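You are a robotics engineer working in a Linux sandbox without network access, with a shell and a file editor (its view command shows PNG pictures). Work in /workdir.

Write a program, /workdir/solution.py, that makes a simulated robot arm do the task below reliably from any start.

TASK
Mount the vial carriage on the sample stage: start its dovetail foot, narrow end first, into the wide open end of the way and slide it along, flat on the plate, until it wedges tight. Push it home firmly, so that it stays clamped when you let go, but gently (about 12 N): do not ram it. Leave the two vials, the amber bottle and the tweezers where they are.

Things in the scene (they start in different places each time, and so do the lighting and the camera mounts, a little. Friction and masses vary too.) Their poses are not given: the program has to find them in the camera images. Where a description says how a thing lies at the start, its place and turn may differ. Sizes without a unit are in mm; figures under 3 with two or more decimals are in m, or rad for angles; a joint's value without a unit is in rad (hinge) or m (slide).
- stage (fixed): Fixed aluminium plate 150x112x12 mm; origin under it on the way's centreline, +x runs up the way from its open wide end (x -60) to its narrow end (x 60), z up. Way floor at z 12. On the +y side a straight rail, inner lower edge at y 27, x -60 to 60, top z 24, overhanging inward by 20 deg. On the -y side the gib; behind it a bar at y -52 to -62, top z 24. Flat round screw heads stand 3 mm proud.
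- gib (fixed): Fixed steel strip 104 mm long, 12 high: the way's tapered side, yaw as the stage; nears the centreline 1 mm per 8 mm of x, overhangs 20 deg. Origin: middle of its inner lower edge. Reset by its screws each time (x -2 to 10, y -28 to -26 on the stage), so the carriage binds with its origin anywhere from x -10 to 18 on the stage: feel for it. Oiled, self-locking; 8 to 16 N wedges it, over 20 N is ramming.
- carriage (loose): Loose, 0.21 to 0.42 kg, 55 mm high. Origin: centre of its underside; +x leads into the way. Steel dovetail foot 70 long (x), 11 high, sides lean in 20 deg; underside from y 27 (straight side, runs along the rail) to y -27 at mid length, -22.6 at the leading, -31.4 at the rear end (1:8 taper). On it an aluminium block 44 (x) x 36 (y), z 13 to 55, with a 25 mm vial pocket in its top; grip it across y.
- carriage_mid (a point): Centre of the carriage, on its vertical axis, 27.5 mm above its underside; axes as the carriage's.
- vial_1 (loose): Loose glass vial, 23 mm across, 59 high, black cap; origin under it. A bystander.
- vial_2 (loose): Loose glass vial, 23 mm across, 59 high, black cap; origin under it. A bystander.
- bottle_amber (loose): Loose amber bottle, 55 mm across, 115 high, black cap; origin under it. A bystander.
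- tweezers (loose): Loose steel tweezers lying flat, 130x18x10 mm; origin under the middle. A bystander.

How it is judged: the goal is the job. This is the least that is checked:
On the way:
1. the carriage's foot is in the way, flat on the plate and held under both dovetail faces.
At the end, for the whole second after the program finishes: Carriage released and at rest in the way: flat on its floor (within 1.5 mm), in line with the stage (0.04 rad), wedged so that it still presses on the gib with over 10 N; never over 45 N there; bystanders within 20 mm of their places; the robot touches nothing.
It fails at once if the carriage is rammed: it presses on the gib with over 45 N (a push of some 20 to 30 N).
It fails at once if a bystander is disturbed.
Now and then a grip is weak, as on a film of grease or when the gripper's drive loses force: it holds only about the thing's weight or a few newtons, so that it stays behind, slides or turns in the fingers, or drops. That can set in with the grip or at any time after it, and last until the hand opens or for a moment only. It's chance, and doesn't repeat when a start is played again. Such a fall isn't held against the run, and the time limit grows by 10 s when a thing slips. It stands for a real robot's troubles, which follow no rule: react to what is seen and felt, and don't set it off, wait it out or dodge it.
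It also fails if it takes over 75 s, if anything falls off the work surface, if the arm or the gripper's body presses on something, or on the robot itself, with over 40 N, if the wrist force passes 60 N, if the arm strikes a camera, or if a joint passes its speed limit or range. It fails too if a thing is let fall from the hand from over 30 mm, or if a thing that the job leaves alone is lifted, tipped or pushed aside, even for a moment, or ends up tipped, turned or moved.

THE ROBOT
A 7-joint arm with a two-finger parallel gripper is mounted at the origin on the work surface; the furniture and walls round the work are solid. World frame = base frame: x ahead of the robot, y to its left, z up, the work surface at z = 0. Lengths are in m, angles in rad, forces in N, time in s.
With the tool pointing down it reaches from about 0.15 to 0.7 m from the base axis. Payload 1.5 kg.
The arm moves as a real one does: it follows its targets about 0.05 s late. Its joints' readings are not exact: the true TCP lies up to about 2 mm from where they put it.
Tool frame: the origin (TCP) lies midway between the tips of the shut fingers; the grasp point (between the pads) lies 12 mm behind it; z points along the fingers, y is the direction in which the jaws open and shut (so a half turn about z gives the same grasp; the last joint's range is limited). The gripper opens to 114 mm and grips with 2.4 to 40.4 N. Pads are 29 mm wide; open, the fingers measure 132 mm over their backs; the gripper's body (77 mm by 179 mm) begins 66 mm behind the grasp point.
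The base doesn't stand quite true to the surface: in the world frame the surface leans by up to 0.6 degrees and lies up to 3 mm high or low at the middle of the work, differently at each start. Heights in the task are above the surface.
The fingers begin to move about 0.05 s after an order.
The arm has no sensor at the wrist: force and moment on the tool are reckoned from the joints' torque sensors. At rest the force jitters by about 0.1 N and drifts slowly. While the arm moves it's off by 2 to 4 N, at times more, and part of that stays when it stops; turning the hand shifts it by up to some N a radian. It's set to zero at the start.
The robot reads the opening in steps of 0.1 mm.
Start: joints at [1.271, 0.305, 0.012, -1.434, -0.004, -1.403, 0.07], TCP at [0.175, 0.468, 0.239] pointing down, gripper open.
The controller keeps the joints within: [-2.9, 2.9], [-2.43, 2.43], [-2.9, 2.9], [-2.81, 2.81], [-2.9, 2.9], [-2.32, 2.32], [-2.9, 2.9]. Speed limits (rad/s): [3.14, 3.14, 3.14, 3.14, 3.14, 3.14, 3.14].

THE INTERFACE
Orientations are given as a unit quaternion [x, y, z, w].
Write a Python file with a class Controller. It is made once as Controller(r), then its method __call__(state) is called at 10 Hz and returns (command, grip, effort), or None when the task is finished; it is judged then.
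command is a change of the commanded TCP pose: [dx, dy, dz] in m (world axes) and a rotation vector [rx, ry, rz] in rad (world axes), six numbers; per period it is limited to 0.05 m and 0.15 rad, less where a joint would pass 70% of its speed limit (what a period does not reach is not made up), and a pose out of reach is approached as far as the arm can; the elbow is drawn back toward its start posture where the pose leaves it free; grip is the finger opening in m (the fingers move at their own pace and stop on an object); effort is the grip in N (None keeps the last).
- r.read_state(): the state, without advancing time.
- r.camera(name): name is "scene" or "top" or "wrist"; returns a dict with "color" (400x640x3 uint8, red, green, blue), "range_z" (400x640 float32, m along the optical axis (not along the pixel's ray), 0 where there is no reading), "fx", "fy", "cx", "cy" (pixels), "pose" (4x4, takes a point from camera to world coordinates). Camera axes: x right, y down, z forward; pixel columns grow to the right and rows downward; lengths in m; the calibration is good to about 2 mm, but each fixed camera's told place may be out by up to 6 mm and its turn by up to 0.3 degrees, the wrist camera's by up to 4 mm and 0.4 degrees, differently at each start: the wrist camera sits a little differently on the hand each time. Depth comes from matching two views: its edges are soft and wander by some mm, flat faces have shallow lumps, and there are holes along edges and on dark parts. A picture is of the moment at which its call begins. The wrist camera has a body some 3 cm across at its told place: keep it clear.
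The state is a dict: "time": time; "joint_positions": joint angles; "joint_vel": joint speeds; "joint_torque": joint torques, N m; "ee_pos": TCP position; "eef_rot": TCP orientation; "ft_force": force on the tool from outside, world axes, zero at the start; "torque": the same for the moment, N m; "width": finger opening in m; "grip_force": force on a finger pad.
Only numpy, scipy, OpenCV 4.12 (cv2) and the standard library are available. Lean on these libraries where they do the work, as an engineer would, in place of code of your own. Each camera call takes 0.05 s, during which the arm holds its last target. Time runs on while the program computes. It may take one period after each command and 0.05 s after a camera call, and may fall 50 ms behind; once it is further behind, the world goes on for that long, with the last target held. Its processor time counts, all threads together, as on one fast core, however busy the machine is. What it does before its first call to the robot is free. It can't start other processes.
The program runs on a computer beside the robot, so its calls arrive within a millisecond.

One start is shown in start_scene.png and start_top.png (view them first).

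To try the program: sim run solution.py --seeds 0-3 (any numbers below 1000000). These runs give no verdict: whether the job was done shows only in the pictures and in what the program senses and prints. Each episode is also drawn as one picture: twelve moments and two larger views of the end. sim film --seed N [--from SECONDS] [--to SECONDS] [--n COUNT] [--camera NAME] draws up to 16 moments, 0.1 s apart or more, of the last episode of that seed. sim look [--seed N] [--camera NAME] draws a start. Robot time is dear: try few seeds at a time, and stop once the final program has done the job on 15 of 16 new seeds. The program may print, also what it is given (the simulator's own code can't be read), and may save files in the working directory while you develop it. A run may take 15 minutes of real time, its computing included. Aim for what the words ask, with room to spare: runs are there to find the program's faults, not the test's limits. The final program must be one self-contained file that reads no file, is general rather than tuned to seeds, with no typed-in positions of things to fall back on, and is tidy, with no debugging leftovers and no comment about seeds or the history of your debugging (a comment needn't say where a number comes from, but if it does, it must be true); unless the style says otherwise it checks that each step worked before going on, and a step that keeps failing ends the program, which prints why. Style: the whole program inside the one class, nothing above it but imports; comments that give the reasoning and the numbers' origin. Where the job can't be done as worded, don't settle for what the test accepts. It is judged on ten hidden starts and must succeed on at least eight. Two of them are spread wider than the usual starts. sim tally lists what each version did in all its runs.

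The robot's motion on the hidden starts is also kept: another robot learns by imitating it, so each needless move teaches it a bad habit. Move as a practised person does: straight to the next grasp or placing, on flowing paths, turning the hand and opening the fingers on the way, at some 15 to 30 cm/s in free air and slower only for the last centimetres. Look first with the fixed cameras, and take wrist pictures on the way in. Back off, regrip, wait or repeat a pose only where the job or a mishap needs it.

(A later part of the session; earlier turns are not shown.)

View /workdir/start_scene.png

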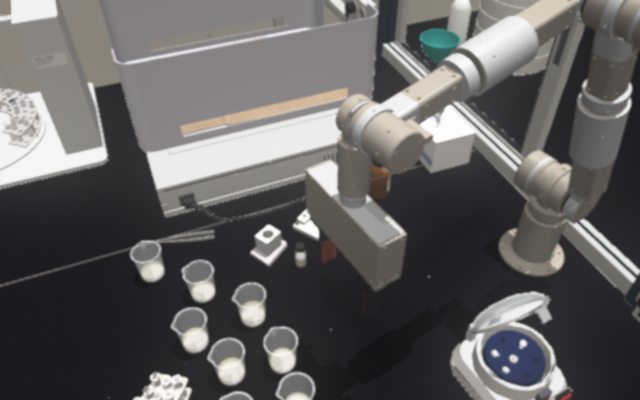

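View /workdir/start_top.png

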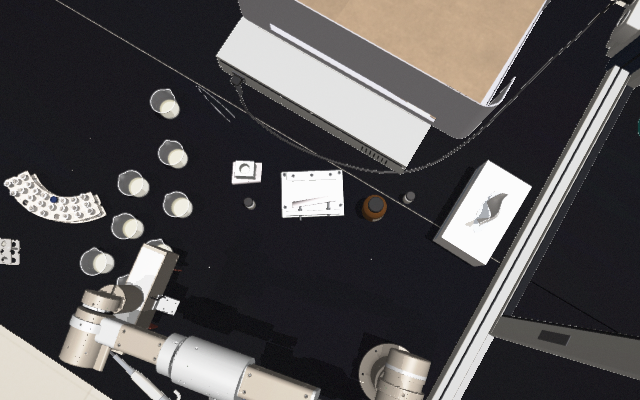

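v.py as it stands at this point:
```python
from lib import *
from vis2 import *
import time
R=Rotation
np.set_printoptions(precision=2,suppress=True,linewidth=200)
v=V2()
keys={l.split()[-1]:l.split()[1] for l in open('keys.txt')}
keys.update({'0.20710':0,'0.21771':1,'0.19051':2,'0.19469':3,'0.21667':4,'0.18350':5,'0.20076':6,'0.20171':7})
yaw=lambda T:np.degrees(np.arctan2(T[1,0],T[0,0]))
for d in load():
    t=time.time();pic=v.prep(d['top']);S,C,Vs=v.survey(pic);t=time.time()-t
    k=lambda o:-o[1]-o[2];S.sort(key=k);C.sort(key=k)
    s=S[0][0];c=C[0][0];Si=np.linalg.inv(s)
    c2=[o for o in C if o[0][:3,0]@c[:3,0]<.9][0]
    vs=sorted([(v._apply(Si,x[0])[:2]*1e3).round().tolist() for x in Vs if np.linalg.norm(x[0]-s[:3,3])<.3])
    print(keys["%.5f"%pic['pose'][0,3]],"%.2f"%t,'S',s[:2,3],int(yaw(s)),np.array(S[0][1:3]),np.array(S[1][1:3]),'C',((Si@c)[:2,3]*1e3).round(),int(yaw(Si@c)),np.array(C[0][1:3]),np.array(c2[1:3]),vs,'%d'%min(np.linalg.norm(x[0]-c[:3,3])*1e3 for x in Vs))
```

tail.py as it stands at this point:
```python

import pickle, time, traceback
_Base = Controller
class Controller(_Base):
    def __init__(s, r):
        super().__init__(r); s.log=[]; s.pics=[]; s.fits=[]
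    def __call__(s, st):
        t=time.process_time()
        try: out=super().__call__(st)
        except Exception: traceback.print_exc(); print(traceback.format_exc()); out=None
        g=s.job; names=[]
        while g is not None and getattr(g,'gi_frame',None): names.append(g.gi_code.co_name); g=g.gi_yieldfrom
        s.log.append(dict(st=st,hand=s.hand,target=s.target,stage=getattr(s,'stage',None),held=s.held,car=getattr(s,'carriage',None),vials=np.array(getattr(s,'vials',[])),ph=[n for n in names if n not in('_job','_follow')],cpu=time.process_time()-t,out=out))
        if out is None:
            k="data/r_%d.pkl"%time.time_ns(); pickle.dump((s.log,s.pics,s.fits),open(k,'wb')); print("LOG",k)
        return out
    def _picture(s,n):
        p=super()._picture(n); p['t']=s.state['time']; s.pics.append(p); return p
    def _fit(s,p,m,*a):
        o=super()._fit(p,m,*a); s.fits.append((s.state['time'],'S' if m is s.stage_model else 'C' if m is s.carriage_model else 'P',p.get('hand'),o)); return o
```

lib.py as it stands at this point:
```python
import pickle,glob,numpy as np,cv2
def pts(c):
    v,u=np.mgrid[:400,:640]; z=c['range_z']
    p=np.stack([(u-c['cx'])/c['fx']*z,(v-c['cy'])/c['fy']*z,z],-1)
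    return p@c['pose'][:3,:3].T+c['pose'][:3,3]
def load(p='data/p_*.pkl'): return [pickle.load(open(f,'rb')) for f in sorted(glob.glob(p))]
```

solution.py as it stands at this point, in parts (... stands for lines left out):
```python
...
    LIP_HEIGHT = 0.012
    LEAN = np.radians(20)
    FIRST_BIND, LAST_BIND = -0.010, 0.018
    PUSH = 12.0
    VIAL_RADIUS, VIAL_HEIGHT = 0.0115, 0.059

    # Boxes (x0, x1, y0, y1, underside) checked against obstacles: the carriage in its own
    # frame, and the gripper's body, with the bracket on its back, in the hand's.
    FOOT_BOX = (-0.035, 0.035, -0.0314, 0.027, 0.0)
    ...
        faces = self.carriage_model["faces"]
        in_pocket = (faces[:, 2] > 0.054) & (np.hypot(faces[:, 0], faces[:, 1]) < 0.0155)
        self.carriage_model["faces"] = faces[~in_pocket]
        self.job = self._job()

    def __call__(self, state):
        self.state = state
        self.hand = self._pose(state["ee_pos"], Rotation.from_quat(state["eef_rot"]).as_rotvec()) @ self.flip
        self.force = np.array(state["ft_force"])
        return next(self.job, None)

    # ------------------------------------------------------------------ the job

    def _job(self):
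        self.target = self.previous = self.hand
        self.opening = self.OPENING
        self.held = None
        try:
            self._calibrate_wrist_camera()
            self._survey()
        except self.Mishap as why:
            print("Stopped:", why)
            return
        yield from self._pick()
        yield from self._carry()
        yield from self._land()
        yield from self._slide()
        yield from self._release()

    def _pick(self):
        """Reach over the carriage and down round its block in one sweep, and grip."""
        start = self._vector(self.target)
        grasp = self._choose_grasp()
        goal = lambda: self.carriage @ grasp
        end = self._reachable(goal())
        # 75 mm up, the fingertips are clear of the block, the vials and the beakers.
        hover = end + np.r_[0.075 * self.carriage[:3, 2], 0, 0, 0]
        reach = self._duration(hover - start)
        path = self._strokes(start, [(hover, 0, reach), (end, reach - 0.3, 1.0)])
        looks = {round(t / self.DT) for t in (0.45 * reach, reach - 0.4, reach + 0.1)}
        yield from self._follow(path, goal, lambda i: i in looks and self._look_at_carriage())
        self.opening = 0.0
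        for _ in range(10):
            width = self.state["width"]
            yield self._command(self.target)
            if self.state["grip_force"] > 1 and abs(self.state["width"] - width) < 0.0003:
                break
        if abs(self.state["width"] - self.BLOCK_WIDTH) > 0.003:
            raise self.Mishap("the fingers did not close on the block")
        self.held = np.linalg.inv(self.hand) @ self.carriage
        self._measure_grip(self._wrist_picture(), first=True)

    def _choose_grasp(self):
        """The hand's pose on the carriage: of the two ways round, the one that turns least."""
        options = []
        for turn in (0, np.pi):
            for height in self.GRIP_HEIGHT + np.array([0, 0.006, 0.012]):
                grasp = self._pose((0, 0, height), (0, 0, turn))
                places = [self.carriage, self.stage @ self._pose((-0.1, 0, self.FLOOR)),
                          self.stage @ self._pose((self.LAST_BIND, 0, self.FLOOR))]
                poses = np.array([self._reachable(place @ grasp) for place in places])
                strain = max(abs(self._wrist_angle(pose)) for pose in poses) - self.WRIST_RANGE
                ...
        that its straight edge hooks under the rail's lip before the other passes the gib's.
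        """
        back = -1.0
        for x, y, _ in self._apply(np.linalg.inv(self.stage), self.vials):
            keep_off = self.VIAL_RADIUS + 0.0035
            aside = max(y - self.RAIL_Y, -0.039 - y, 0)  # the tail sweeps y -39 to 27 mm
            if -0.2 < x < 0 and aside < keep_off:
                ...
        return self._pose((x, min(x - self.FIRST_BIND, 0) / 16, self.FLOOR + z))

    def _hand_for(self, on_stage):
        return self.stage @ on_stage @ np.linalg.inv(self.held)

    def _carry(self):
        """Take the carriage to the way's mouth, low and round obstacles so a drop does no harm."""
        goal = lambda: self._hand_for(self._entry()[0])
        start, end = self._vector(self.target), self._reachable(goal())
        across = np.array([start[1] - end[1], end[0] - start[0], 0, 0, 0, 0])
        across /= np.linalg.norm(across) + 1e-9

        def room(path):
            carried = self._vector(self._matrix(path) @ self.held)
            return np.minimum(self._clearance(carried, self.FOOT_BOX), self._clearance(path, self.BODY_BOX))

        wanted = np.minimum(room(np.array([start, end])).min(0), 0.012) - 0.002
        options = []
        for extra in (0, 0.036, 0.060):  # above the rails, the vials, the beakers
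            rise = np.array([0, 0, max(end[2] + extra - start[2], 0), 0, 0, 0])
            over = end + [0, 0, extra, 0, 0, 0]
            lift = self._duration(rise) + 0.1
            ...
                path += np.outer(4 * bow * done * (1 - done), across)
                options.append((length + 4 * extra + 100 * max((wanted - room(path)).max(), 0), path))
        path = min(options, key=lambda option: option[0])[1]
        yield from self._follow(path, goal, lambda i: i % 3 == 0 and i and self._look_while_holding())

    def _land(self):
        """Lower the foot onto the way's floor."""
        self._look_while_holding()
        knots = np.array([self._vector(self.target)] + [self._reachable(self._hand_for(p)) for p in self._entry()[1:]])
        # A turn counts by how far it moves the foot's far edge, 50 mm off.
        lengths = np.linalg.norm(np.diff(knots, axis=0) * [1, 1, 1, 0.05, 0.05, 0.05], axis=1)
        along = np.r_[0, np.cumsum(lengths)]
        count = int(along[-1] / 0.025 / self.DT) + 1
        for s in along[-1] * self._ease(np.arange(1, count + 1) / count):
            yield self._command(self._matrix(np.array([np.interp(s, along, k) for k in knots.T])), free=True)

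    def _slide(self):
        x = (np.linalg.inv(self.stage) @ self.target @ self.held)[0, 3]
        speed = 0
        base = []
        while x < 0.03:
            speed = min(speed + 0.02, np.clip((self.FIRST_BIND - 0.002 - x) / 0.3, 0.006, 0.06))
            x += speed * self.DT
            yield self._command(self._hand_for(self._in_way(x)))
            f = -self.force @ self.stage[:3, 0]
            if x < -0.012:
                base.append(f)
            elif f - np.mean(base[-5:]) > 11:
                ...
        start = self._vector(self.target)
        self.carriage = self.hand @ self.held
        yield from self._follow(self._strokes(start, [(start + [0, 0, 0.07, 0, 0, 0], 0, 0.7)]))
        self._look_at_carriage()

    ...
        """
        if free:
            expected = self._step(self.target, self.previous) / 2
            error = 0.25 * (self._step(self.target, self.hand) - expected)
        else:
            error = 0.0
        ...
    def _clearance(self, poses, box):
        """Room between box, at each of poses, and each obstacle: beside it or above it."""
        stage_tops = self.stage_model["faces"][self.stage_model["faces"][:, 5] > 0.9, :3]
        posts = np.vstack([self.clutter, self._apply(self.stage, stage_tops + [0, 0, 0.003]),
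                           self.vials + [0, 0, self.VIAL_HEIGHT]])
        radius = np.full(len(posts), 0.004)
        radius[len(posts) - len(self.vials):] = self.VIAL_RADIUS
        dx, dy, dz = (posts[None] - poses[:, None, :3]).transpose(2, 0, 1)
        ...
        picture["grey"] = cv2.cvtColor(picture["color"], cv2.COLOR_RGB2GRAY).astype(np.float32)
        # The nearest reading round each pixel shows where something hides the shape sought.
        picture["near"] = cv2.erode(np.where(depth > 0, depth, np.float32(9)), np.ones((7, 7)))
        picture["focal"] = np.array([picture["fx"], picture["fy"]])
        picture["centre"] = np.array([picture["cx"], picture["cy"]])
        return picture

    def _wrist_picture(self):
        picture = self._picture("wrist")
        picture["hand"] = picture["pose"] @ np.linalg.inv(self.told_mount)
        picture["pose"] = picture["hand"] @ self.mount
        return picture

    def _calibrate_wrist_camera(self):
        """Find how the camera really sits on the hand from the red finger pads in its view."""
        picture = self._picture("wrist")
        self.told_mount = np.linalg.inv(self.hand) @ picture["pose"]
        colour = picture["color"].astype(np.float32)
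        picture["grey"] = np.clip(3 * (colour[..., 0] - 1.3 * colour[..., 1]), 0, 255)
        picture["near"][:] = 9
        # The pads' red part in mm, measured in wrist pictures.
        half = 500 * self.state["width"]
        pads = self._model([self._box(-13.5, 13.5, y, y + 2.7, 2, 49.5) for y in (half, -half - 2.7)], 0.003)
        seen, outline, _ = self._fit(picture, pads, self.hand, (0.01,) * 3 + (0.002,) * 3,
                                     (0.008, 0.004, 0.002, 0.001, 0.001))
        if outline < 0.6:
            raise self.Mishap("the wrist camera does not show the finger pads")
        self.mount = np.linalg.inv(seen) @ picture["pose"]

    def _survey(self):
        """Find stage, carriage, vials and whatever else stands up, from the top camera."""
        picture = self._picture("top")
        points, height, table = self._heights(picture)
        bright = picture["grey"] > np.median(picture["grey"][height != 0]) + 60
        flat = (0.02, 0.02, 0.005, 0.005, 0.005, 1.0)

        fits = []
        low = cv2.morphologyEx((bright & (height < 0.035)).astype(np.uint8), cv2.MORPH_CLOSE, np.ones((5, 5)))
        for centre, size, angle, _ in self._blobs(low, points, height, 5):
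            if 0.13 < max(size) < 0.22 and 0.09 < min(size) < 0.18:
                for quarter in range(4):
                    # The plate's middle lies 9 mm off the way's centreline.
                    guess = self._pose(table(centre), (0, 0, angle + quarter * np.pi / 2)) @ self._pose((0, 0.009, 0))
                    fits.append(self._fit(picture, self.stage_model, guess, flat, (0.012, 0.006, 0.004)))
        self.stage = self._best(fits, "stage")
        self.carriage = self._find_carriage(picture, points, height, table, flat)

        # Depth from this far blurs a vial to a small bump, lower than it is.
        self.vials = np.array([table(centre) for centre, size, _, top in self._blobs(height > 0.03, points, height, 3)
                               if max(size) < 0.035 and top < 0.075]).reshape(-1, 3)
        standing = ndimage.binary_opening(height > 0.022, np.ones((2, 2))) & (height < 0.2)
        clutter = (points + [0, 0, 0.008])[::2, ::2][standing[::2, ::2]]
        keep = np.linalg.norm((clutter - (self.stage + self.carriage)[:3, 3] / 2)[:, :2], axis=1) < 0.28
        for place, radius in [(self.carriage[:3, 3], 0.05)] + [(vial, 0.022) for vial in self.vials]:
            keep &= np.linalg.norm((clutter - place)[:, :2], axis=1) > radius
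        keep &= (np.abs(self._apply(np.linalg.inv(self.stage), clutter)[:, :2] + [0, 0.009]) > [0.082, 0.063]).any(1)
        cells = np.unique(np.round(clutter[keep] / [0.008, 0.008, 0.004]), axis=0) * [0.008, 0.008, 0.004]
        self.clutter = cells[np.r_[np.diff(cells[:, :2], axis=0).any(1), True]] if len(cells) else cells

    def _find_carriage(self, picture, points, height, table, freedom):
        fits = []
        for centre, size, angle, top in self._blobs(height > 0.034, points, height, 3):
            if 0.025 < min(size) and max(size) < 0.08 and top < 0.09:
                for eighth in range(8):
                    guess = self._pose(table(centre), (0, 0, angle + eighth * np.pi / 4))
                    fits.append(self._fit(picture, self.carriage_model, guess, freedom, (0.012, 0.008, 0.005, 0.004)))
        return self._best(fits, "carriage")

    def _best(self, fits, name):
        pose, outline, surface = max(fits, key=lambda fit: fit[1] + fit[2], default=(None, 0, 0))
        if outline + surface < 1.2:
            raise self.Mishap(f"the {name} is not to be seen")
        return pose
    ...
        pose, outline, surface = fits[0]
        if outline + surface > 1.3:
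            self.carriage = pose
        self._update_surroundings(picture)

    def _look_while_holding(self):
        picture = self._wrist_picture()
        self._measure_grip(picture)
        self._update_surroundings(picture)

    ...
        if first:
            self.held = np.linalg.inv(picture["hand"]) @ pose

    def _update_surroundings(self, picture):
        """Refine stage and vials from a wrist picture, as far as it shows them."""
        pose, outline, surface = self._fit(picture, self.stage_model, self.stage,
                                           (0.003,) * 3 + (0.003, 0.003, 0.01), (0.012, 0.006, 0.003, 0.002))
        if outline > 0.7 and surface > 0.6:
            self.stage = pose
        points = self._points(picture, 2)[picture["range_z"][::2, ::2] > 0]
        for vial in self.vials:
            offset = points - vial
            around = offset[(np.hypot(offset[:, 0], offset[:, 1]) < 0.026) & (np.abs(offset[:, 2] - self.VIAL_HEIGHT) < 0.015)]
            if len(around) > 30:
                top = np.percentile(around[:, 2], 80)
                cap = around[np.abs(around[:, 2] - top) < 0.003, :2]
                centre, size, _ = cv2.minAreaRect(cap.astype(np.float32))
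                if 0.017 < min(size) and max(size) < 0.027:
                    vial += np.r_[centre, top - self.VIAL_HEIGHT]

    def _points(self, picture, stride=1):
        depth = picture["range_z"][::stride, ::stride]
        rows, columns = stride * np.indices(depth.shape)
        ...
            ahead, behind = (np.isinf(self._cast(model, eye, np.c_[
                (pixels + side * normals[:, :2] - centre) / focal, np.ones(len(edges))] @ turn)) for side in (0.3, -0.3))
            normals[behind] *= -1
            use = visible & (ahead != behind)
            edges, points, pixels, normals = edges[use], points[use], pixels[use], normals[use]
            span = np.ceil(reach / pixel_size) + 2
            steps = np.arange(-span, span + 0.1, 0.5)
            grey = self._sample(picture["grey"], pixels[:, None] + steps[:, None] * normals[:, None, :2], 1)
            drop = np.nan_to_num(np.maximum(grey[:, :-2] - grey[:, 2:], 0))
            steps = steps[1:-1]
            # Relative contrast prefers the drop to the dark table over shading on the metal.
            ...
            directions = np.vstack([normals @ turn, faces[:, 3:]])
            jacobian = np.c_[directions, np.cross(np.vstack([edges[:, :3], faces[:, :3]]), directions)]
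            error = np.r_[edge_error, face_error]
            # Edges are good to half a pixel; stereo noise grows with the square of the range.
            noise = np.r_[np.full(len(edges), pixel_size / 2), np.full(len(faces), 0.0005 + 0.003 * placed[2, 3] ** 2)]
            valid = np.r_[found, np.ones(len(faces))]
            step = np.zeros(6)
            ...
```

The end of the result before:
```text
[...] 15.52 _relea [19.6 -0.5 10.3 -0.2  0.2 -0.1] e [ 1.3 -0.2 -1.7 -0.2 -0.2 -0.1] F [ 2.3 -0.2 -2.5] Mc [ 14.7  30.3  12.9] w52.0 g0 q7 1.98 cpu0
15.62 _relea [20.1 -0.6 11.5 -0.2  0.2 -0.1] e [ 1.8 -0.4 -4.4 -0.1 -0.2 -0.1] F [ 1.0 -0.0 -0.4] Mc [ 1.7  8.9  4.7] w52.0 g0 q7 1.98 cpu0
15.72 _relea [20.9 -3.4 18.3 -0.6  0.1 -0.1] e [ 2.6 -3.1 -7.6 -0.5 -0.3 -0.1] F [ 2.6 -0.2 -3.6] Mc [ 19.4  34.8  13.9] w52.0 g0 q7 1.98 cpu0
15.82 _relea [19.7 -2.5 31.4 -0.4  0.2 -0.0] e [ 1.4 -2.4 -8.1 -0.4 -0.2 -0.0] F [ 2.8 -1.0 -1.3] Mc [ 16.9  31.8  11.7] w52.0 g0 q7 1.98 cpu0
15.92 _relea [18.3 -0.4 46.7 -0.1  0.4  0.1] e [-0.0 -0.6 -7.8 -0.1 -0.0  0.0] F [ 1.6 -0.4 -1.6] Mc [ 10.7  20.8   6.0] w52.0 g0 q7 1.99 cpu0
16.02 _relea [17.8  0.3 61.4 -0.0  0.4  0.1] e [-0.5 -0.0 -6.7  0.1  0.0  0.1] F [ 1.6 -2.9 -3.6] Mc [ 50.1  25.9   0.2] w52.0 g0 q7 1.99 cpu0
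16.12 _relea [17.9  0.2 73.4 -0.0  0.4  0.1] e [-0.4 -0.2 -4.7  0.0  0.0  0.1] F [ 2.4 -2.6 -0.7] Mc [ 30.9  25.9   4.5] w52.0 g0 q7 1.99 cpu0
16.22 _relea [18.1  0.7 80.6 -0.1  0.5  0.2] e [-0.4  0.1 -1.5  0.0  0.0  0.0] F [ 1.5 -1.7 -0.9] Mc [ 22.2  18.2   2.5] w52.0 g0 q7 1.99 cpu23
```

```bash
cd /workdir; cat > v.py <<'E'
import pickle,numpy as np,cv2
from solution import Controller as C
c=C(None)
log,pics,fits=pickle.load(open('data/run3.pkl','rb'))
S=log[-1]['stage']
rows=[]
for p in pics[-3:]:
    h=c._apply(np.linalg.inv(S),c._points(p))[...,2]
    h=cv2.applyColorMap(np.clip((h+.005)/.1*255,0,255).astype('u1'),cv2.COLORMAP_TURBO);h[p['range_z']==0]=0
    rows.append(cv2.resize(np.vstack([p['color'][60:360,180:460,::-1],h[60:360,180:460]]),None,fx=2,fy=2))
cv2.imwrite('a.png',np.hstack(rows))
E
python3 v.py
```

View /workdir/a.png

View /workdir/pics/film_42_3.png

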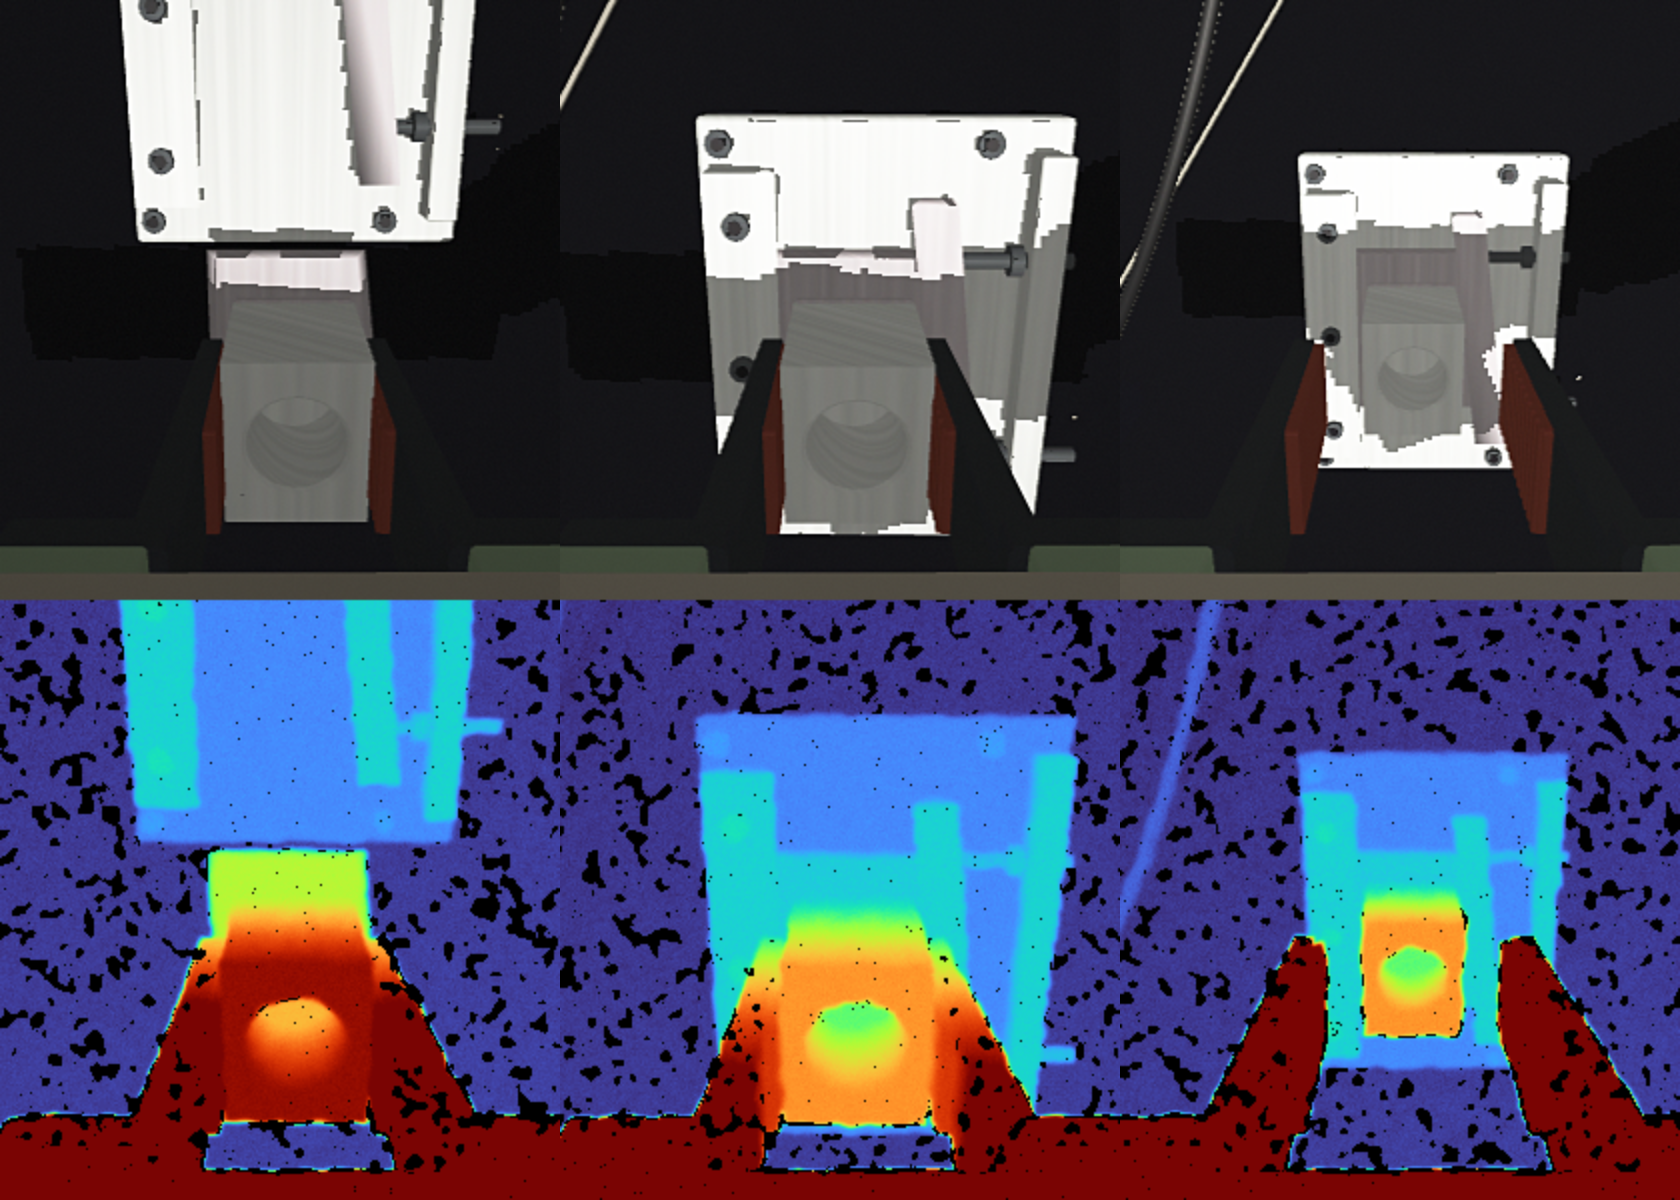

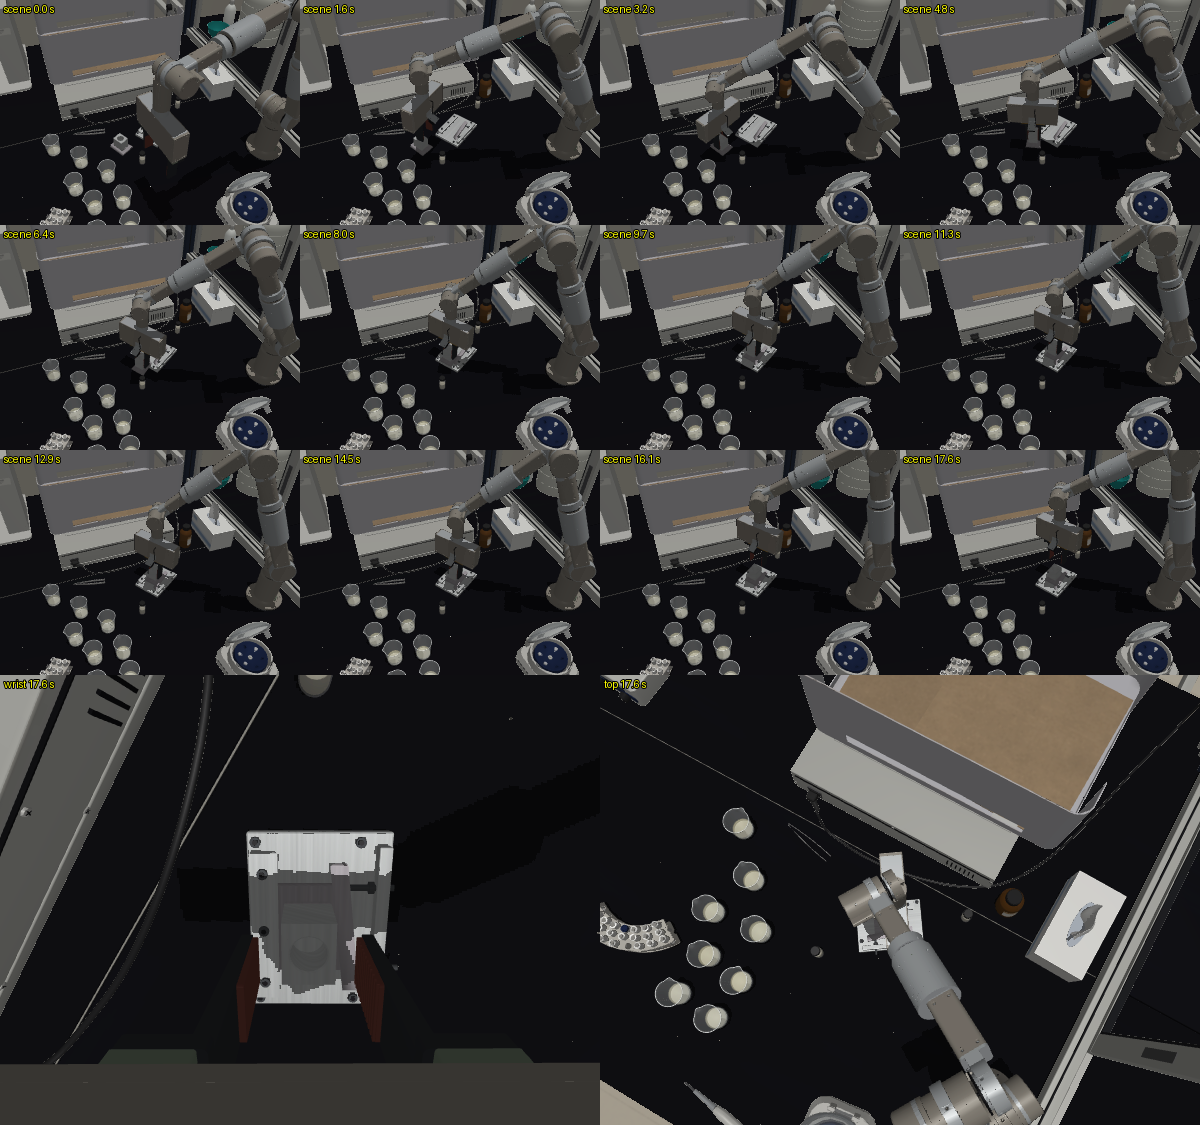

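```bash
cd /workdir; cat > edit.py <<'E'
import re
s=open('solution.py').read()
def sub(name,new):
    global s
    m=re.search(r'    def %s\(.*?(?=\n    (?:def |@staticmethod|# -----))'%name,s,re.S)
    assert m,name
    s=s[:m.start()]+new.strip('\n')+'\n'+s[m.end():]
def rep(a,b):
    global s
    assert s.count(a)==1,(a,s.count(a))
    s=s.replace(a,b)
def save(): open('solution.py','w').write(s)
E
cat > e1.py <<'E'
from edit import *
rep("        self.job = self._job()\n","""        self.held = None       # the carriage's pose in the hand frame, while it is gripped
        self.forces = []
        self.opening = self.OPENING
        self.job = self._job()
""")
rep('''        self.force = np.array(state["ft_force"])
''','''        self.forces.append(np.array(state["ft_force"]))
''')
sub('_job','''
    def _job(self):
        self.target = self.previous = self.hand
        for attempt in range(self.ATTEMPTS):
            try:
                if attempt == 0:
                    self._survey()
                else:
                    yield from self._recover(may_keep_hold=attempt == 1)
                if self.held is None:
                    yield from self._pick()
                if not self._is_in_mouth():
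                    yield from self._carry()
                    yield from self._land()
                yield from self._slide_home()
                yield from self._leave()
                return
            except self.Mishap as why:
                print(f"{self.state['time']:.1f} s: {why}")
            except self.Stop as why:
                print(f"Stopped: {why}")
                return
        print(f"Stopped: the carriage is not mounted after {self.ATTEMPTS} attempts")
''')
rep('''    DT = 0.1
''','''    class Stop(Exception):
        """The job cannot go on."""

    DT = 0.1
''')
sub('_pick','''
    def _pick(self):
        """Reach over the carriage and down round its block in one sweep, and grip."""
        if self.carriage[2, 2] < np.cos(np.radians(35)):
            raise self.Stop("the carriage has toppled")
        start = self._vector(self.target)
        grasp = self._choose_grasp()
        goal = lambda: self.carriage @ grasp
        end = self._reachable(goal())
        offset = np.abs(self._vector(np.linalg.inv(goal()) @ self.target))
        if (offset < [0.025, 0.006, 0.05, 0.15, 0.5, 0.15]).all():
            # After a slip the open fingers may still straddle the block.
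            yield from self._follow(self._strokes(start, [(end, 0, self._duration(end - start) + 0.3)]))
        else:
            # 75 mm up, the fingertips are clear of the block, the vials and the beakers.
            hover = end + np.r_[0.075 * self.carriage[:3, 2], 0, 0, 0]
            reach = self._duration(hover - start)
            path = self._strokes(start, [(hover, 0, reach), (end, reach - 0.3, 1.0)])
            looks = {round(t / self.DT) for t in (0.5 * reach, reach - 0.2)}
            yield from self._follow(path, goal, lambda i: i in looks and self._look_at_carriage(self._wrist_picture()))
        self.free_force = np.mean(self.forces[-3:], axis=0)
        self.opening = 0.0
        for _ in range(10):
            width = self.state["width"]
            yield self._command(self.target)
            if abs(self.state["width"] - width) < 0.005 and self.state["grip_force"] > 1:
                break
        self.held = np.linalg.inv(self.hand) @ self.carriage
        self._feel_grip()
        self.held = self._see_grip(self._wrist_picture())
''')
rep('''        for x, y, _ in self._apply(np.linalg.inv(self.stage), self.vials):
''','''        for x, y, _ in self.vials:
''')
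rep('''        return self.stage @ on_stage @ np.linalg.inv(self.held)
''','''        return self.stage @ on_stage @ np.linalg.inv(self.held)

    def _on_stage(self, hand):
        """Where on the stage the gripped carriage is with the hand at this pose, as a vector."""
        return self._vector(np.linalg.inv(self.stage) @ hand @ self.held)

    def _is_in_mouth(self):
        """Whether the foot's nose lies in the way. Let go there, its tail may have sunk to the table."""
        x, y, z, roll, pitch, yaw = self._on_stage(self.hand)
        return (-0.103 < x < 0.03 and abs(y) < 0.012 and z < self.FLOOR + 0.003
                and abs(roll) < 0.05 and abs(pitch) < 0.3 and abs(yaw) < 0.2)
''')
rep("max(end[2] + extra - start[2], 0)","max(end[2] + extra - start[2], 0.015)")
rep("lambda i: i % 3 == 0 and i and self._look_while_holding())","lambda i: self._watch_grip(look=i % 3 == 2))")
sub('_land','''
    def _land(self):
        """Lower the foot onto the way's floor."""
        self._watch_grip(look=True)
        self.free_force = np.mean(self.forces[-4:], axis=0)
        knots = [self._vector(self.target)] + [self._reachable(self._hand_for(pose)) for pose in self._entry()[1:]]
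        # A turn counts by how far it moves the foot's far edge, 50 mm off.
        lengths = np.linalg.norm(np.diff(knots, axis=0) * [1, 1, 1, 0.05, 0.05, 0.05], axis=1)
        along = np.r_[0, np.cumsum(lengths)]
        count = int(along[-1] / 0.022 / self.DT) + 1
        # Slowest at the end, where the foot is among the steel.
        for i, s in enumerate(along[-1] * self._ease((np.arange(1, count + 1) / count) ** 0.75)):
            self._watch_grip(look=i % 4 == 3)
            load = (self.forces[-1] - self.free_force)[2]
            if load > 15:
                break
            point = np.array([np.interp(s, along, values) for values in np.transpose(knots)])
            yield self._command(self._matrix(point), free=load < 4)
        if not self._is_in_mouth():
            raise self.Mishap("the foot did not come down onto the way's floor")
''')
sub('_slide','''
    def _slide_home(self):
        """Slide the foot up the way, pressed lightly on the floor, and push until it is wedged."""
        x, _, z = self._on_stage(self.target)[:3]
        if abs(self._on_stage(self.hand)[4]) > 0.03:
            # A tail that has sunk is raised before the foot is moved along.
            start, level = self._vector(self.target), self._reachable(self._hand_for(self._in_way(x, 0.0005)))
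            yield from self._follow(self._strokes(start, [(level, 0, 0.8)]), look=lambda i: self._watch_grip(i % 3 == 2))
        aside = self._on_stage(self.target)[1] - self._in_way(x)[1, 3]
        along, up = self.stage[:3, 0], self.stage[:3, 2]
        height, tilt, speed, track = 0.0005, np.zeros(3), 0.0, []
        for i in range(120):
            self._watch_grip(look=i % 3 == 2, refine=False)
            at = self._on_stage(self.hand)[0]
            force = self.forces[-1] - self.free_force
            track.append((at, -force @ along))
            # The force reading's offset depends on the motion, so the wedge's share is taken
            # against the last stretch of free sliding.
            sliding = [f for place, f in track if at - 0.025 < place < at - 0.002]
            push = track[-1][1] - (np.median(sliding) - self.DRAG if len(sliding) > 3 else 0)
            if at < self.FIRST_BIND - 0.008 and push > 9:
                raise self.Mishap("the foot has caught on something short of the wedge")
            if x - at > 0.030 or at > self.LAST_BIND + 0.008:
                raise self.Mishap("the wedge does not resist as it should")
            if push > self.PUSH - 0.5 and at - track[max(i - 2, 0)][0] < 0.001:
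                break
            # The arm gives about 1 mm per N along the way (measured), so at 20 mm/s the push
            # grows by 2 N a period, and half the missing force in mm closes in without overshoot.
            cruise = np.clip((self.FIRST_BIND - at) / 0.4, 0.02, 0.07)
            closing = 0.0005 * (self.PUSH + 0.5 - push) / self.DT if push > 7 else cruise
            speed = min(speed + 0.02, cruise, closing)
            x += speed * self.DT
            # Downward the arm is some five times stiffer. The foot is pressed down only once
            # its middle is over the plate, which begins at x -75 mm.
            excess = force @ up - self.PRESS
            if excess > 0 or at > -0.072:
                height = np.clip(height + 0.00005 * excess, -0.003, 0.003)
            aside *= 0.6
            flat = self._hand_for(self._pose((0, aside, 0)) @ self._in_way(x, height))
            # The push bends the wrist back, which would lift the tail: a foot wedged aslant
            # would settle and come loose when let go. The tilt seen is taken out.
            lean = self._step(self.hand, flat)[3:]
            tilt = np.clip(tilt + 0.4 * (lean - (lean @ up) * up), -0.06, 0.06)
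            flat[:3, :3] = self._pose(turn=tilt)[:3, :3] @ flat[:3, :3]
            yield self._command(flat)
        else:
            raise self.Mishap("the push did not build up")
        self._watch_grip(look=True, refine=False)
        print(f"Wedged at x {1000 * at:.1f} mm with {push:.1f} N")
''')
sub('_release','''
    def _leave(self):
        """Let go, rise clear, and see that the carriage has stayed seated."""
        wedged = self._on_stage(self.hand)
        # A little of the push stays on until the fingers open, so the wedge is never pulled.
        yield from self._relax(ahead=0.003 * self.stage[:3, 0])
        self.carriage = self.hand @ self.held
        yield from self._open()
        yield from self._rise(0.065)
        if not self._look_at_carriage(self._wrist_picture()):
            raise self.Mishap("the carriage is not where it was let go")
        x, y, z, roll, pitch, yaw = self._vector(np.linalg.inv(self.stage) @ self.carriage)
        if max(wedged[0] - x, abs(y), abs(z - self.FLOOR)) > 0.003 or max(abs(roll), abs(pitch), abs(yaw)) > 0.05:
            raise self.Mishap("the carriage has not stayed seated")

    def _relax(self, ahead=0.0):
        """Take the spring out of the arm by bringing its target to where the hand is."""
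        start = self._vector(self.target)
        end = self._reachable(self.hand)
        end[:3] += ahead
        for point in self._strokes(start, [(end, 0, 0.3)]):
            yield self._command(self._matrix(point))

    def _open(self):
        self.opening, self.held = self.OPENING, None
        for _ in range(10):
            yield self._command(self.target)
            if self.state["width"] > self.OPENING - 0.006:
                return

    def _rise(self, distance):
        """Draw the hand back along its fingers."""
        start = self._vector(self.target)
        end = start + np.r_[distance * self.target[:3, 2], 0, 0, 0]
        yield from self._follow(self._strokes(start, [(end, 0, self._duration(end - start))]))

    def _recover(self, may_keep_hold):
        """After a mishap: go on if the grip has caught again, else let go and find the carriage."""
        if self.held is not None:
            yield from self._relax()
            try:
                # Held against the last sighting, this shows whether it is still slipping.
                self._watch_grip(look=True)
                steady = True
            except self.Mishap:
                steady = False
            self.carriage = self.hand @ self.held
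            corners = self._apply(np.linalg.inv(self.stage) @ self.carriage, self.carriage_model["edges"][:, :3])
            drop = corners[:, 2].min()
            # Higher than the rails it can only be hanging in the fingers.
            if steady and may_keep_hold and drop > 0.026 and self.held[2, 3] > -0.04 and self.held[2, 2] > 0.95:
                return
            if not self._is_in_mouth():
                yield from self._set_down(drop)
            yield from self._open()
        picture = self._wrist_picture()
        if not self._look_at_carriage(picture, loose=True):
            yield from self._rise(max(0.14 - self.hand[2, 3], 0.02))
            picture = self._wrist_picture()
            try:
                self.carriage = self._find_carriage(picture, *self._heights(picture), leaning=True)
            except self.Mishap:
                picture = self._picture("top")
                self.carriage = self._find_carriage(picture, *self._heights(picture), leaning=True)

    def _set_down(self, drop):
        """Lower the hand by drop at most, until the carriage or a finger meets something."""
        if abs(self.state["width"] - self.BLOCK_WIDTH) > 0.003:
            return
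        free = np.mean(self.forces[-2:], axis=0)[2]
        # The fingertips stay above the table, as a weak grip slides down the block unfelt.
        lowest = self.stage[2, 3] + self.GRIP_HEIGHT
        for _ in range(int(min(drop, self.hand[2, 3] - lowest) / 0.003)):
            if self.forces[-1][2] - free > 6:
                break
            yield self._command(self._pose((0, 0, -0.003)) @ self.target)
        self.carriage = self.hand @ self.held
''')
rep("    PUSH = 12.0\n","""    PUSH = 12.0
    DRAG = 1.5          # what sliding on the floor takes of the push
    PRESS = 7.0         # on the floor; after a carry 2 to 4 N of it is the carriage's weight
""")
rep("error = 0.25 *","error = 0.15 *")
rep('''        posts = np.vstack([self.clutter, self._apply(self.stage, stage_tops + [0, 0, 0.003]),
                           self.vials + [0, 0, self.VIAL_HEIGHT]])
''','''        posts = self._apply(self.stage, np.vstack([self.clutter, stage_tops + [0, 0, 0.003],
                                                   self.vials + [0, 0, self.VIAL_HEIGHT]]))
''')
rep('''        picture["hand"] = picture["pose"] @ np.linalg.inv(self.told_mount)
''','''        if self.mount is None:
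            self._calibrate(picture)
        picture["hand"] = picture["pose"] @ np.linalg.inv(self.told_mount)
''')
rep("        self.forces = []\n","        self.mount = None      # the wrist camera's pose in the hand frame\n        self.forces = []\n")
rep('''    def _calibrate_wrist_camera(self):''','''    def _calibrate(self, picture):''')
rep('''        picture = self._picture("wrist")
        self.told_mount''','''        self.told_mount''')
rep('''        picture["grey"] = np.clip(3 * (colour[..., 0] - 1.3 * colour[..., 1]), 0, 255)
        picture["near"][:] = 9
''','''        picture = dict(picture, grey=np.clip(3 * (colour[..., 0] - 1.3 * colour[..., 1]), 0, 255),
                       near=np.full_like(picture["near"], 9))
''')
rep('raise self.Mishap("the wrist camera does not','raise self.Stop("the wrist camera does not')
sub('_survey','''
    def _survey(self):
        """Find stage, carriage, vials and whatever else stands up, before the arm moves.

        Vials and clutter are kept in the stage's frame, so that the top camera's error drops
        out of them as the wrist camera corrects the stage.
        """
        wrist = self._wrist_picture()
        picture = self._picture("top")
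        points, height, table = self._heights(picture)
        bright = picture["grey"] > np.median(picture["grey"][height != 0]) + 60
        plates = cv2.morphologyEx((bright & (height < 0.035)).astype(np.uint8), cv2.MORPH_CLOSE, np.ones((5, 5)))
        fits = []
        for centre, size, angle, _ in self._blobs(plates, points, height, 5):
            if 0.13 < max(size) < 0.22 and 0.09 < min(size) < 0.18:
                for quarter in range(4):
                    # The plate's middle lies 9 mm off the way's centreline.
                    guess = self._pose(table(centre), (0, 0, angle + quarter * np.pi / 2)) @ self._pose((0, 0.009, 0))
                    fits.append(self._fit(picture, self.stage_model, guess, self.ON_TABLE, (0.012, 0.006, 0.004)))
        try:
            self.stage = self._best(fits, "stage")
            self.carriage = self._find_carriage(picture, points, height, table)
        except self.Mishap as why:
            raise self.Stop(why)

        # Depth from this far blurs a vial to a small bump, lower than it is.
        vials = [table(centre) for centre, size, _, top in self._blobs(height > 0.03, points, height, 3)
                 if max(size) < 0.035 and top < 0.075]
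        standing = ndimage.binary_opening(height > 0.022, np.ones((2, 2))) & (height < 0.2)
        clutter = points[standing] + [0, 0, 0.008]
        keep = np.linalg.norm((clutter - (self.stage + self.carriage)[:3, 3] / 2)[:, :2], axis=1) < 0.28
        for place, radius in [(self.carriage[:3, 3], 0.05)] + [(vial, 0.022) for vial in vials]:
            keep &= np.linalg.norm((clutter - place)[:, :2], axis=1) > radius
        to_stage = np.linalg.inv(self.stage)
        clutter = self._apply(to_stage, clutter[keep])
        clutter = clutter[(np.abs(clutter[:, :2] + [0, 0.009]) > [0.082, 0.063]).any(1)]
        # The highest point of each 8 mm cell stands for it.
        clutter = clutter[np.argsort(-clutter[:, 2])]
        self.clutter = clutter[np.unique(np.round(clutter[:, :2] / 0.008) @ [1000, 1], return_index=True)[1]]
        self.vials = self._apply(to_stage, np.reshape(vials, (-1, 3)))
        self._look_at_carriage(wrist, loose=True)
''')
rep("    # Boxes (x0","""    # Spreads of a fit's prior (x, y, z, roll, pitch, yaw).
    ON_TABLE = (0.02, 0.02, 0.005, 0.005, 0.005, 1.0)
    ANYHOW = (0.02, 0.02, 0.02, 0.2, 0.2, 0.5)
    NEARBY = (0.005, 0.005, 0.005, 0.01, 0.01, 0.05)
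    IN_HAND = (0.01, 0.001, 0.01, 0.005, 0.15, 0.01)

    # Boxes (x0""")
sub('_find_carriage','''
    def _find_carriage(self, picture, points, height, table, leaning=False):
        """Try the carriage in every turn, and after a fall every lean, under each block-sized top."""
        leans = [(0, 0, 0)] + [(0.3, 0, 0), (-0.3, 0, 0), (0, 0.3, 0), (0, -0.3, 0)] * leaning
        fits = []
        for centre, size, angle, top in self._blobs((height > 0.034) & (height < 0.1), points, height, 3):
            near = not leaning or np.linalg.norm(centre - self.carriage[:2, 3]) < 0.12
            if near and 0.025 < min(size) and max(size) < 0.085 and top < 0.095:
                for lean in leans:
                    crown = self._pose(table(centre) + [0, 0, max(top - 0.004, 0.055)], lean)
                    for eighth in range(8):
                        guess = crown @ self._pose((0, 0, -0.055), (0, 0, angle + eighth * np.pi / 4))
                        fits.append(self._fit(picture, self.carriage_model, guess,
                                              self.ANYHOW if leaning else self.ON_TABLE, (0.012, 0.008, 0.005, 0.003)))
        return self._best(fits, "carriage")
''')
sub('_look_at_carriage','''
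    def _look_at_carriage(self, picture, loose=False):
        """Refine the carriage's pose from a wrist picture; False if it is not seen there."""
        self._update_surroundings(picture)
        reaches = (0.016, 0.012, 0.006, 0.003, 0.002) if loose else (0.012, 0.006, 0.003, 0.002)
        freedom = self.ANYHOW if loose else self.NEARBY
        pose, outline, surface = self._fit(picture, self.carriage_model, self.carriage, freedom, reaches)
        if outline + surface < 1.2:
            return False
        self.carriage = pose
        # Only the foot's taper tells nose from tail, and the top camera sees that barely.
        turned = self._fit(picture, self.carriage_model, pose @ self._pose(turn=(0, 0, np.pi)), freedom, reaches[-3:])
        if turned[1] + turned[2] > outline + surface + 0.15:
            self.carriage = turned[0]
            raise self.Mishap("the carriage lies the other way round")
        return True
''')
sub('_look_while_holding','''
    def _watch_grip(self, look, refine=True):
        """Check the grip by feel and, if look, by a picture that may also refine the surroundings."""
        self._feel_grip()
        if look:
            picture = self._wrist_picture()
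            held = self._see_grip(picture)
            slip = self._step(self.held, held)
            # The fit repeats within 0.5 mm and 0.5 degrees.
            if np.linalg.norm(slip[:3]) > 0.003 or np.linalg.norm(slip[3:]) > 0.05:
                self.held = held
                raise self.Mishap("the carriage has slipped in the fingers")
            if refine:
                self._update_surroundings(picture)

    def _feel_grip(self):
        if abs(self.state["width"] - self.BLOCK_WIDTH) > 0.003:
            raise self.Mishap("the block is not between the fingers")
''')
sub('_measure_grip','''
    def _see_grip(self, picture):
        """The carriage's pose in the hand, as the picture shows it."""
        for reaches in ((0.006, 0.003, 0.002), (0.03, 0.02, 0.012, 0.006, 0.003, 0.002)):
            pose, _, surface = self._fit(picture, self.carriage_model, picture["hand"] @ self.held, self.IN_HAND, reaches)
            if surface > 0.7:
                return np.linalg.inv(picture["hand"]) @ pose
        raise self.Mishap("the carriage is not in its place in the fingers")
''')
sub('_update_surroundings','''
    def _update_surroundings(self, picture):
        """Refine stage and vials from a wrist picture, as far as it shows them."""
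        pose, outline, surface = self._fit(picture, self.stage_model, self.stage,
                                           (0.003,) * 3 + (0.003, 0.003, 0.01), (0.012, 0.006, 0.003, 0.002))
        if outline > 0.7 and surface > 0.55:
            self.stage = pose
        points = self._apply(np.linalg.inv(self.stage), self._points(picture))
        height = np.where(picture["range_z"] > 0, points[..., 2], 0)
        caps = cv2.morphologyEx((np.abs(height - self.VIAL_HEIGHT) < 0.008).astype(np.uint8), cv2.MORPH_CLOSE, np.ones((3, 3)))
        carriage = self.carriage if self.held is None else picture["hand"] @ self.held
        others = self._apply(np.linalg.inv(self.stage), np.array([carriage[:3, 3], picture["hand"][:3, 3]]))
        for centre, size, _, _ in self._blobs(caps, points, height, 3):
            # Only a whole cap counts, and parts of the block or the fingers must not.
            if 0.019 < min(size) and max(size) < 0.027 and np.linalg.norm(others[:, :2] - centre, axis=1).min() > 0.04:
                apart = np.linalg.norm(self.vials[:, :2] - centre, axis=1) > 0.022
                self.vials = np.vstack([self.vials[apart], np.r_[centre, 0]])
''')
rep('''            use = visible & (ahead != behind)
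            edges, points, pixels, normals = edges[use], points[use], pixels[use], normals[use]
''','''            # Against the stage, metal on metal, the carriage's outline is taken from depth
            # instead, where only the block stands out enough.
            on_metal = np.zeros(len(edges), bool)
            if model is self.carriage_model:
                camera = np.linalg.inv(self.stage) @ picture["pose"]
                on_metal = np.isfinite(self._cast(self.stage_model, camera[:3, 3], points @ camera[:3, :3].T))
            use = visible & (ahead != behind) & (~on_metal | (edges[:, 2] > 0.035))
            edges, points, pixels, normals, on_metal = (a[use] for a in (edges, points, pixels, normals, on_metal))
''')
rep('''            grey = self._sample(picture["grey"], pixels[:, None] + steps[:, None] * normals[:, None, :2], 1)
''','''            lines = pixels[:, None] + steps[:, None] * normals[:, None, :2]
            grey = self._sample(picture["grey"], lines, 1)
            beyond = self._sample(picture["filled"], lines[on_metal], 1) - points[on_metal, 2:]
            grey[on_metal] = 200 * np.clip(1 - beyond / 0.025, 0, 1)
''')
rep('''np.r_[np.full(len(edges), pixel_size / 2), np.full(len(faces), 0.0005 + 0.003 * placed[2, 3] ** 2)]''','''np.r_[np.where(on_metal, 0.0015, pixel_size / 2), np.full(len(faces), 0.0006 + 0.0015 * placed[2, 3] ** 2)]''')
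rep("# Edges are good to half a pixel; stereo noise grows with the square of the range.","# Colour edges are good to half a pixel, depth edges wander, and stereo noise grows\n            # with the square of the range.")
rep('''        picture["focal"] =''','''        picture["filled"] = np.where(depth > 0, depth, cv2.dilate(depth, np.ones((7, 7))))
        picture["focal"] =''')
save()
E
python3 e1.py
cat > off.py <<'E'
import pickle,numpy as np,cv2,time
from lib import load
from solution import Controller as C
from scipy.spatial.transform import Rotation
np.set_printoptions(precision=1,suppress=True,linewidth=220)
inv=np.linalg.inv;U=np.r_[[1e3]*3,[57.3]*3];V=lambda T:C._vector(T)*U
class Rb:
    def __init__(s,d): s.d=d
    def camera(s,n): return s.d[n]
class D(C):
    def _best(s,fits,name):
        f=sorted(fits,key=lambda f:-f[1]-f[2]);o=[g for g in f if g[0][:3,0]@f[0][0][:3,0]<.9 or np.linalg.norm(g[0][:3,3]-f[0][0][:3,3])>.02][0]
        s.msg+=' %s %.2f m%.2f'%(name[0],f[0][1]+f[0][2],f[0][1]+f[0][2]-o[1]-o[2]);return super()._best(fits,name)
    def _look_at_carriage(s,p,loose=False):
        a,b=s.carriage,s.stage;s.v0=s.vials.copy();r=super()._look_at_carriage(p,loose);s.msg+=' %s dC%s dS%s'%(r,V(inv(a)@s.carriage),V(inv(b)@s.stage));return r
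for d in load():
    c=D(Rb(d));c.msg='';c.state=d['st'];c.hand=c._pose(d['st']['ee_pos'],Rotation.from_quat(d['st']['eef_rot']).as_rotvec())@c.flip
    t=time.time();c._survey();t=time.time()-t
    near=lambda v:(v[(v[:,0]<0)&(v[:,0]>-.2)][:,:2]*1e3).round().tolist()
    print('%.2f'%t,c.msg,near(c.v0),near(c.vials),len(c.clutter))
log,pics,fits=pickle.load(open('data/run3.pkl','rb'))
c.stage=log[-1]['stage'];c.held=log[-1]['held']
for p in pics[5:]:
    p['filled']=np.where(p['range_z']>0,p['range_z'],cv2.dilate(p['range_z'],np.ones((7,7))))
    if p is pics[-1]: o=c._fit(p,c.carriage_model,c.stage@c._pose((0,0,.012)),c.NEARBY,(0.012, 0.006, 0.003, 0.002))
    else: o=c._fit(p,c.carriage_model,p['hand']@c.held,c.IN_HAND,(.006,.003,.002))
    print(V(inv(p['hand'])@o[0]),V(inv(c.stage)@o[0]),o[1:])
E
python3 off.py
```

```text
0.17  s 1.74 m0.12 c 1.74 m0.18 True dC[-3.8  0.9  5.4 -0.  -0.2 -0.2] dS[-2.1 -3.5  4.7  0.1  0.   0. ] [[-167.0, -59.0]] [[-167.0, -59.0]] 447
0.14  s 1.80 m0.14 c 1.75 m0.18 True dC[ 7.5 -5.3 -0.4  2.   1.6  1.9] dS[ 5.7 -6.3 -1.2 -0.1  0.4  0.2] [[-140.0, -59.0]] [[-139.0, -58.0]] 587
0.14  s 1.78 m0.16 c 1.72 m0.13 True dC[-7.1  5.4 -1.2  0.3 -0.3  1.1] dS[ 4.1 -6.  -2.5 -0.1 -0.   0.2] [[-122.0, -32.0]] [[-122.0, -32.0]] 692
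0.15  s 1.77 m0.11 c 1.79 m0.18 True dC[ 0.5  9.6  2.7  0.6 -0.5 -0.5] dS[ 9.  -1.2  2.2 -0.2  0.1  0.4] [[-165.0, -28.0]] [[-165.0, -28.0]] 489
0.14  s 1.76 m0.11 c 1.77 m0.15 True dC[-1.3 -3.6  3.4 -0.3 -0.5  0.9] dS[ 3.4 -0.3 -2.  -0.1  0.1  0.1] [[-163.0, -75.0]] [[-167.0, -72.0]] 522
0.16  s 1.78 m0.10 c 1.69 m0.20 True dC[-3.1 -1.  -0.4 -0.7  0.3 -0.6] dS[ 0.7 -2.6 -3.2 -0.1  0.   0.3] [] [] 494
0.14  s 1.78 m0.12 c 1.73 m0.17 True dC[ 3.8 -0.5  4.4 -0.3  0.2  1. ] dS[ 3.5  3.5  5.  -0.3 -0.1  0.4] [[-100.0, -102.0]] [[-100.0, -102.0]] 392
0.16  s 1.80 m0.16 c 1.44 m0.21 True dC[ 4.  -4.   0.1  0.4  0.1  0.1] dS[ 2.6 -3.  -1.9 -0.1  0.3  0.2] [[-153.0, -104.0]] [[-154.0, -102.0]] 397
0.15  s 1.78 m0.11 c 1.71 m0.24 True dC[ 3.1  6.   6.4  0.4 -0.4 -0.9] dS[ 5.4 -2.   3.5 -0.2  0.1  0.2] [[-177.0, -96.0]] [[-177.0, -96.0]] 549
0.17  s 1.81 m0.11 c 1.76 m0.14 True dC[-1.2 -3.7  5.5  0.3 -0.5  1.2] dS[-0.4 -2.4  2.9 -0.1  0.   0.3] [[-146.0, 2.0]] [[-146.0, 2.0]] 517
0.19  s 1.76 m0.13 c 1.58 m0.09 True dC[ 4.1  5.8 -0.1  0.1 -0.7  0.1] dS[ 1.3  7.3  1.5  0.1 -0.1  0.2] [[-116.0, -77.0]] [[-116.0, -77.0]] 538
0.14  s 1.76 m0.15 c 1.76 m0.13 True dC[-8.3 -8.3  7.  -0.7  0.1 -0.3] dS[ 5.3 -8.9  5.2 -0.1  0.1  0.4] [[-129.0, 86.0]] [[-129.0, 86.0]] 316
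0.14  s 1.81 m0.14 c 1.71 m0.09 True dC[-1.  -9.1  3.4 -0.7 -0.7 -0.2] dS[ 8.6 -1.8  4.9  0.  -0.1  0.4] [[-188.0, 12.0]] [[-188.0, 12.0]] 309
0.15  s 1.76 m0.11 c 1.54 m0.16 True dC[ 3.4 -7.3  2.3 -0.4 -0.1  0.2] dS[ 4.4 -5.3  2.  -0.1  0.1  0.2] [] [] 426
0.14  s 1.81 m0.12 c 1.65 m0.09 True dC[-5.3 -7.1  0.5 -0.3 -0.2  0.2] dS[ 9.4 -1.9 -1.1  0.  -0.1  0.2] [] [] 719
0.14  s 1.77 m0.11 c 1.80 m0.17 True dC[ 5.1 -5.9  0.3  0.1 -0.2  0.9] dS[ 7.5 -0.2 -3.  -0.1 -0.  -0.3] [[-152.0, -117.0]] [[-153.0, -118.0]] 710
0.14  s 1.78 m0.13 c 1.70 m0.08 True dC[-0.4 -0.1  5.3 -0.2 -0.4 -0.1] dS[-0.9  0.9  2.4  0.  -0.1  0.1] [[-158.0, 3.0]] [[-157.0, 2.0]] 530
0.14  s 1.78 m0.14 c 1.67 m0.15 True dC[-4.8 -3.6 -0.6 -0.1 -0.1 -0. ] dS[ 5.8  3.4  1.3 -0.1  0.1 -0.1] [[-143.0, -48.0]] [[-140.0, -49.0]] 509
0.14  s 1.81 m0.09 c 1.80 m0.14 True dC[-3.3  9.7  8.2 -0.7  0.3 -0.2] dS[ 7.5 -4.7  9.4  0.1 -0.1 -0. ] [[-115.0, -81.0]] [[-115.0, -81.0]] 531
0.14  s 1.79 m0.11 c 1.78 m0.23 True dC[ -4.6 -12.2   6.8  -0.2  -0.6   0.5] dS[10.1 -3.5  5.1  0.   0.1 -0.2] [[-184.0, -105.0]] [[-182.0, -106.0]] 645
0.16  s 1.75 m0.10 c 1.78 m0.23 True dC[ 0.  -3.7  1.8  0.6 -0.2  0.2] dS[-3.4  0.1 -1.3  0.  -0.1  0.2] [[-186.0, -26.0]] [[-186.0, -26.0]] 514
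Traceback (most recent call last):
  File "/workdir/solution.py", line 508, in _survey
    self.carriage = self._find_carriage(picture, points, height, table)
                    ~~~~~~~~~~~~~~~~~~~^^^^^^^^^^^^^^^^^^^^^^^^^^^^^^^^
  File "/workdir/solution.py", line 542, in _find_carriage
    return self._best(fits, "carriage")
           ~~~~~~~~~~^^^^^^^^^^^^^^^^^^
  File "/workdir/off.py", line 13, in _best
    s.msg+=' %s %.2f m%.2f'%(name[0],f[0][1]+f[0][2],f[0][1]+f[0][2]-o[1]-o[2]);return super()._best(fits,name)
                                                                                       ~~~~~~~~~~~~~^^^^^^^^^^^
  File "/workdir/solution.py", line 547, in _best
    raise self.Mishap(f"the {name} is not to be seen")
solution.Controller.Mishap: the carriage is not to be seen

During handling of the above exception, another exception occurred:

Traceback (most recent call last):
  File "/workdir/off.py", line 18, in <module>
    t=time.time();c._survey();t=time.time()-t
                  ~~~~~~~~~^^
  File "/workdir/solution.py", line 510, in _survey
    raise self.Stop(why)
solution.Controller.Stop: the carriage is not to be seen
```

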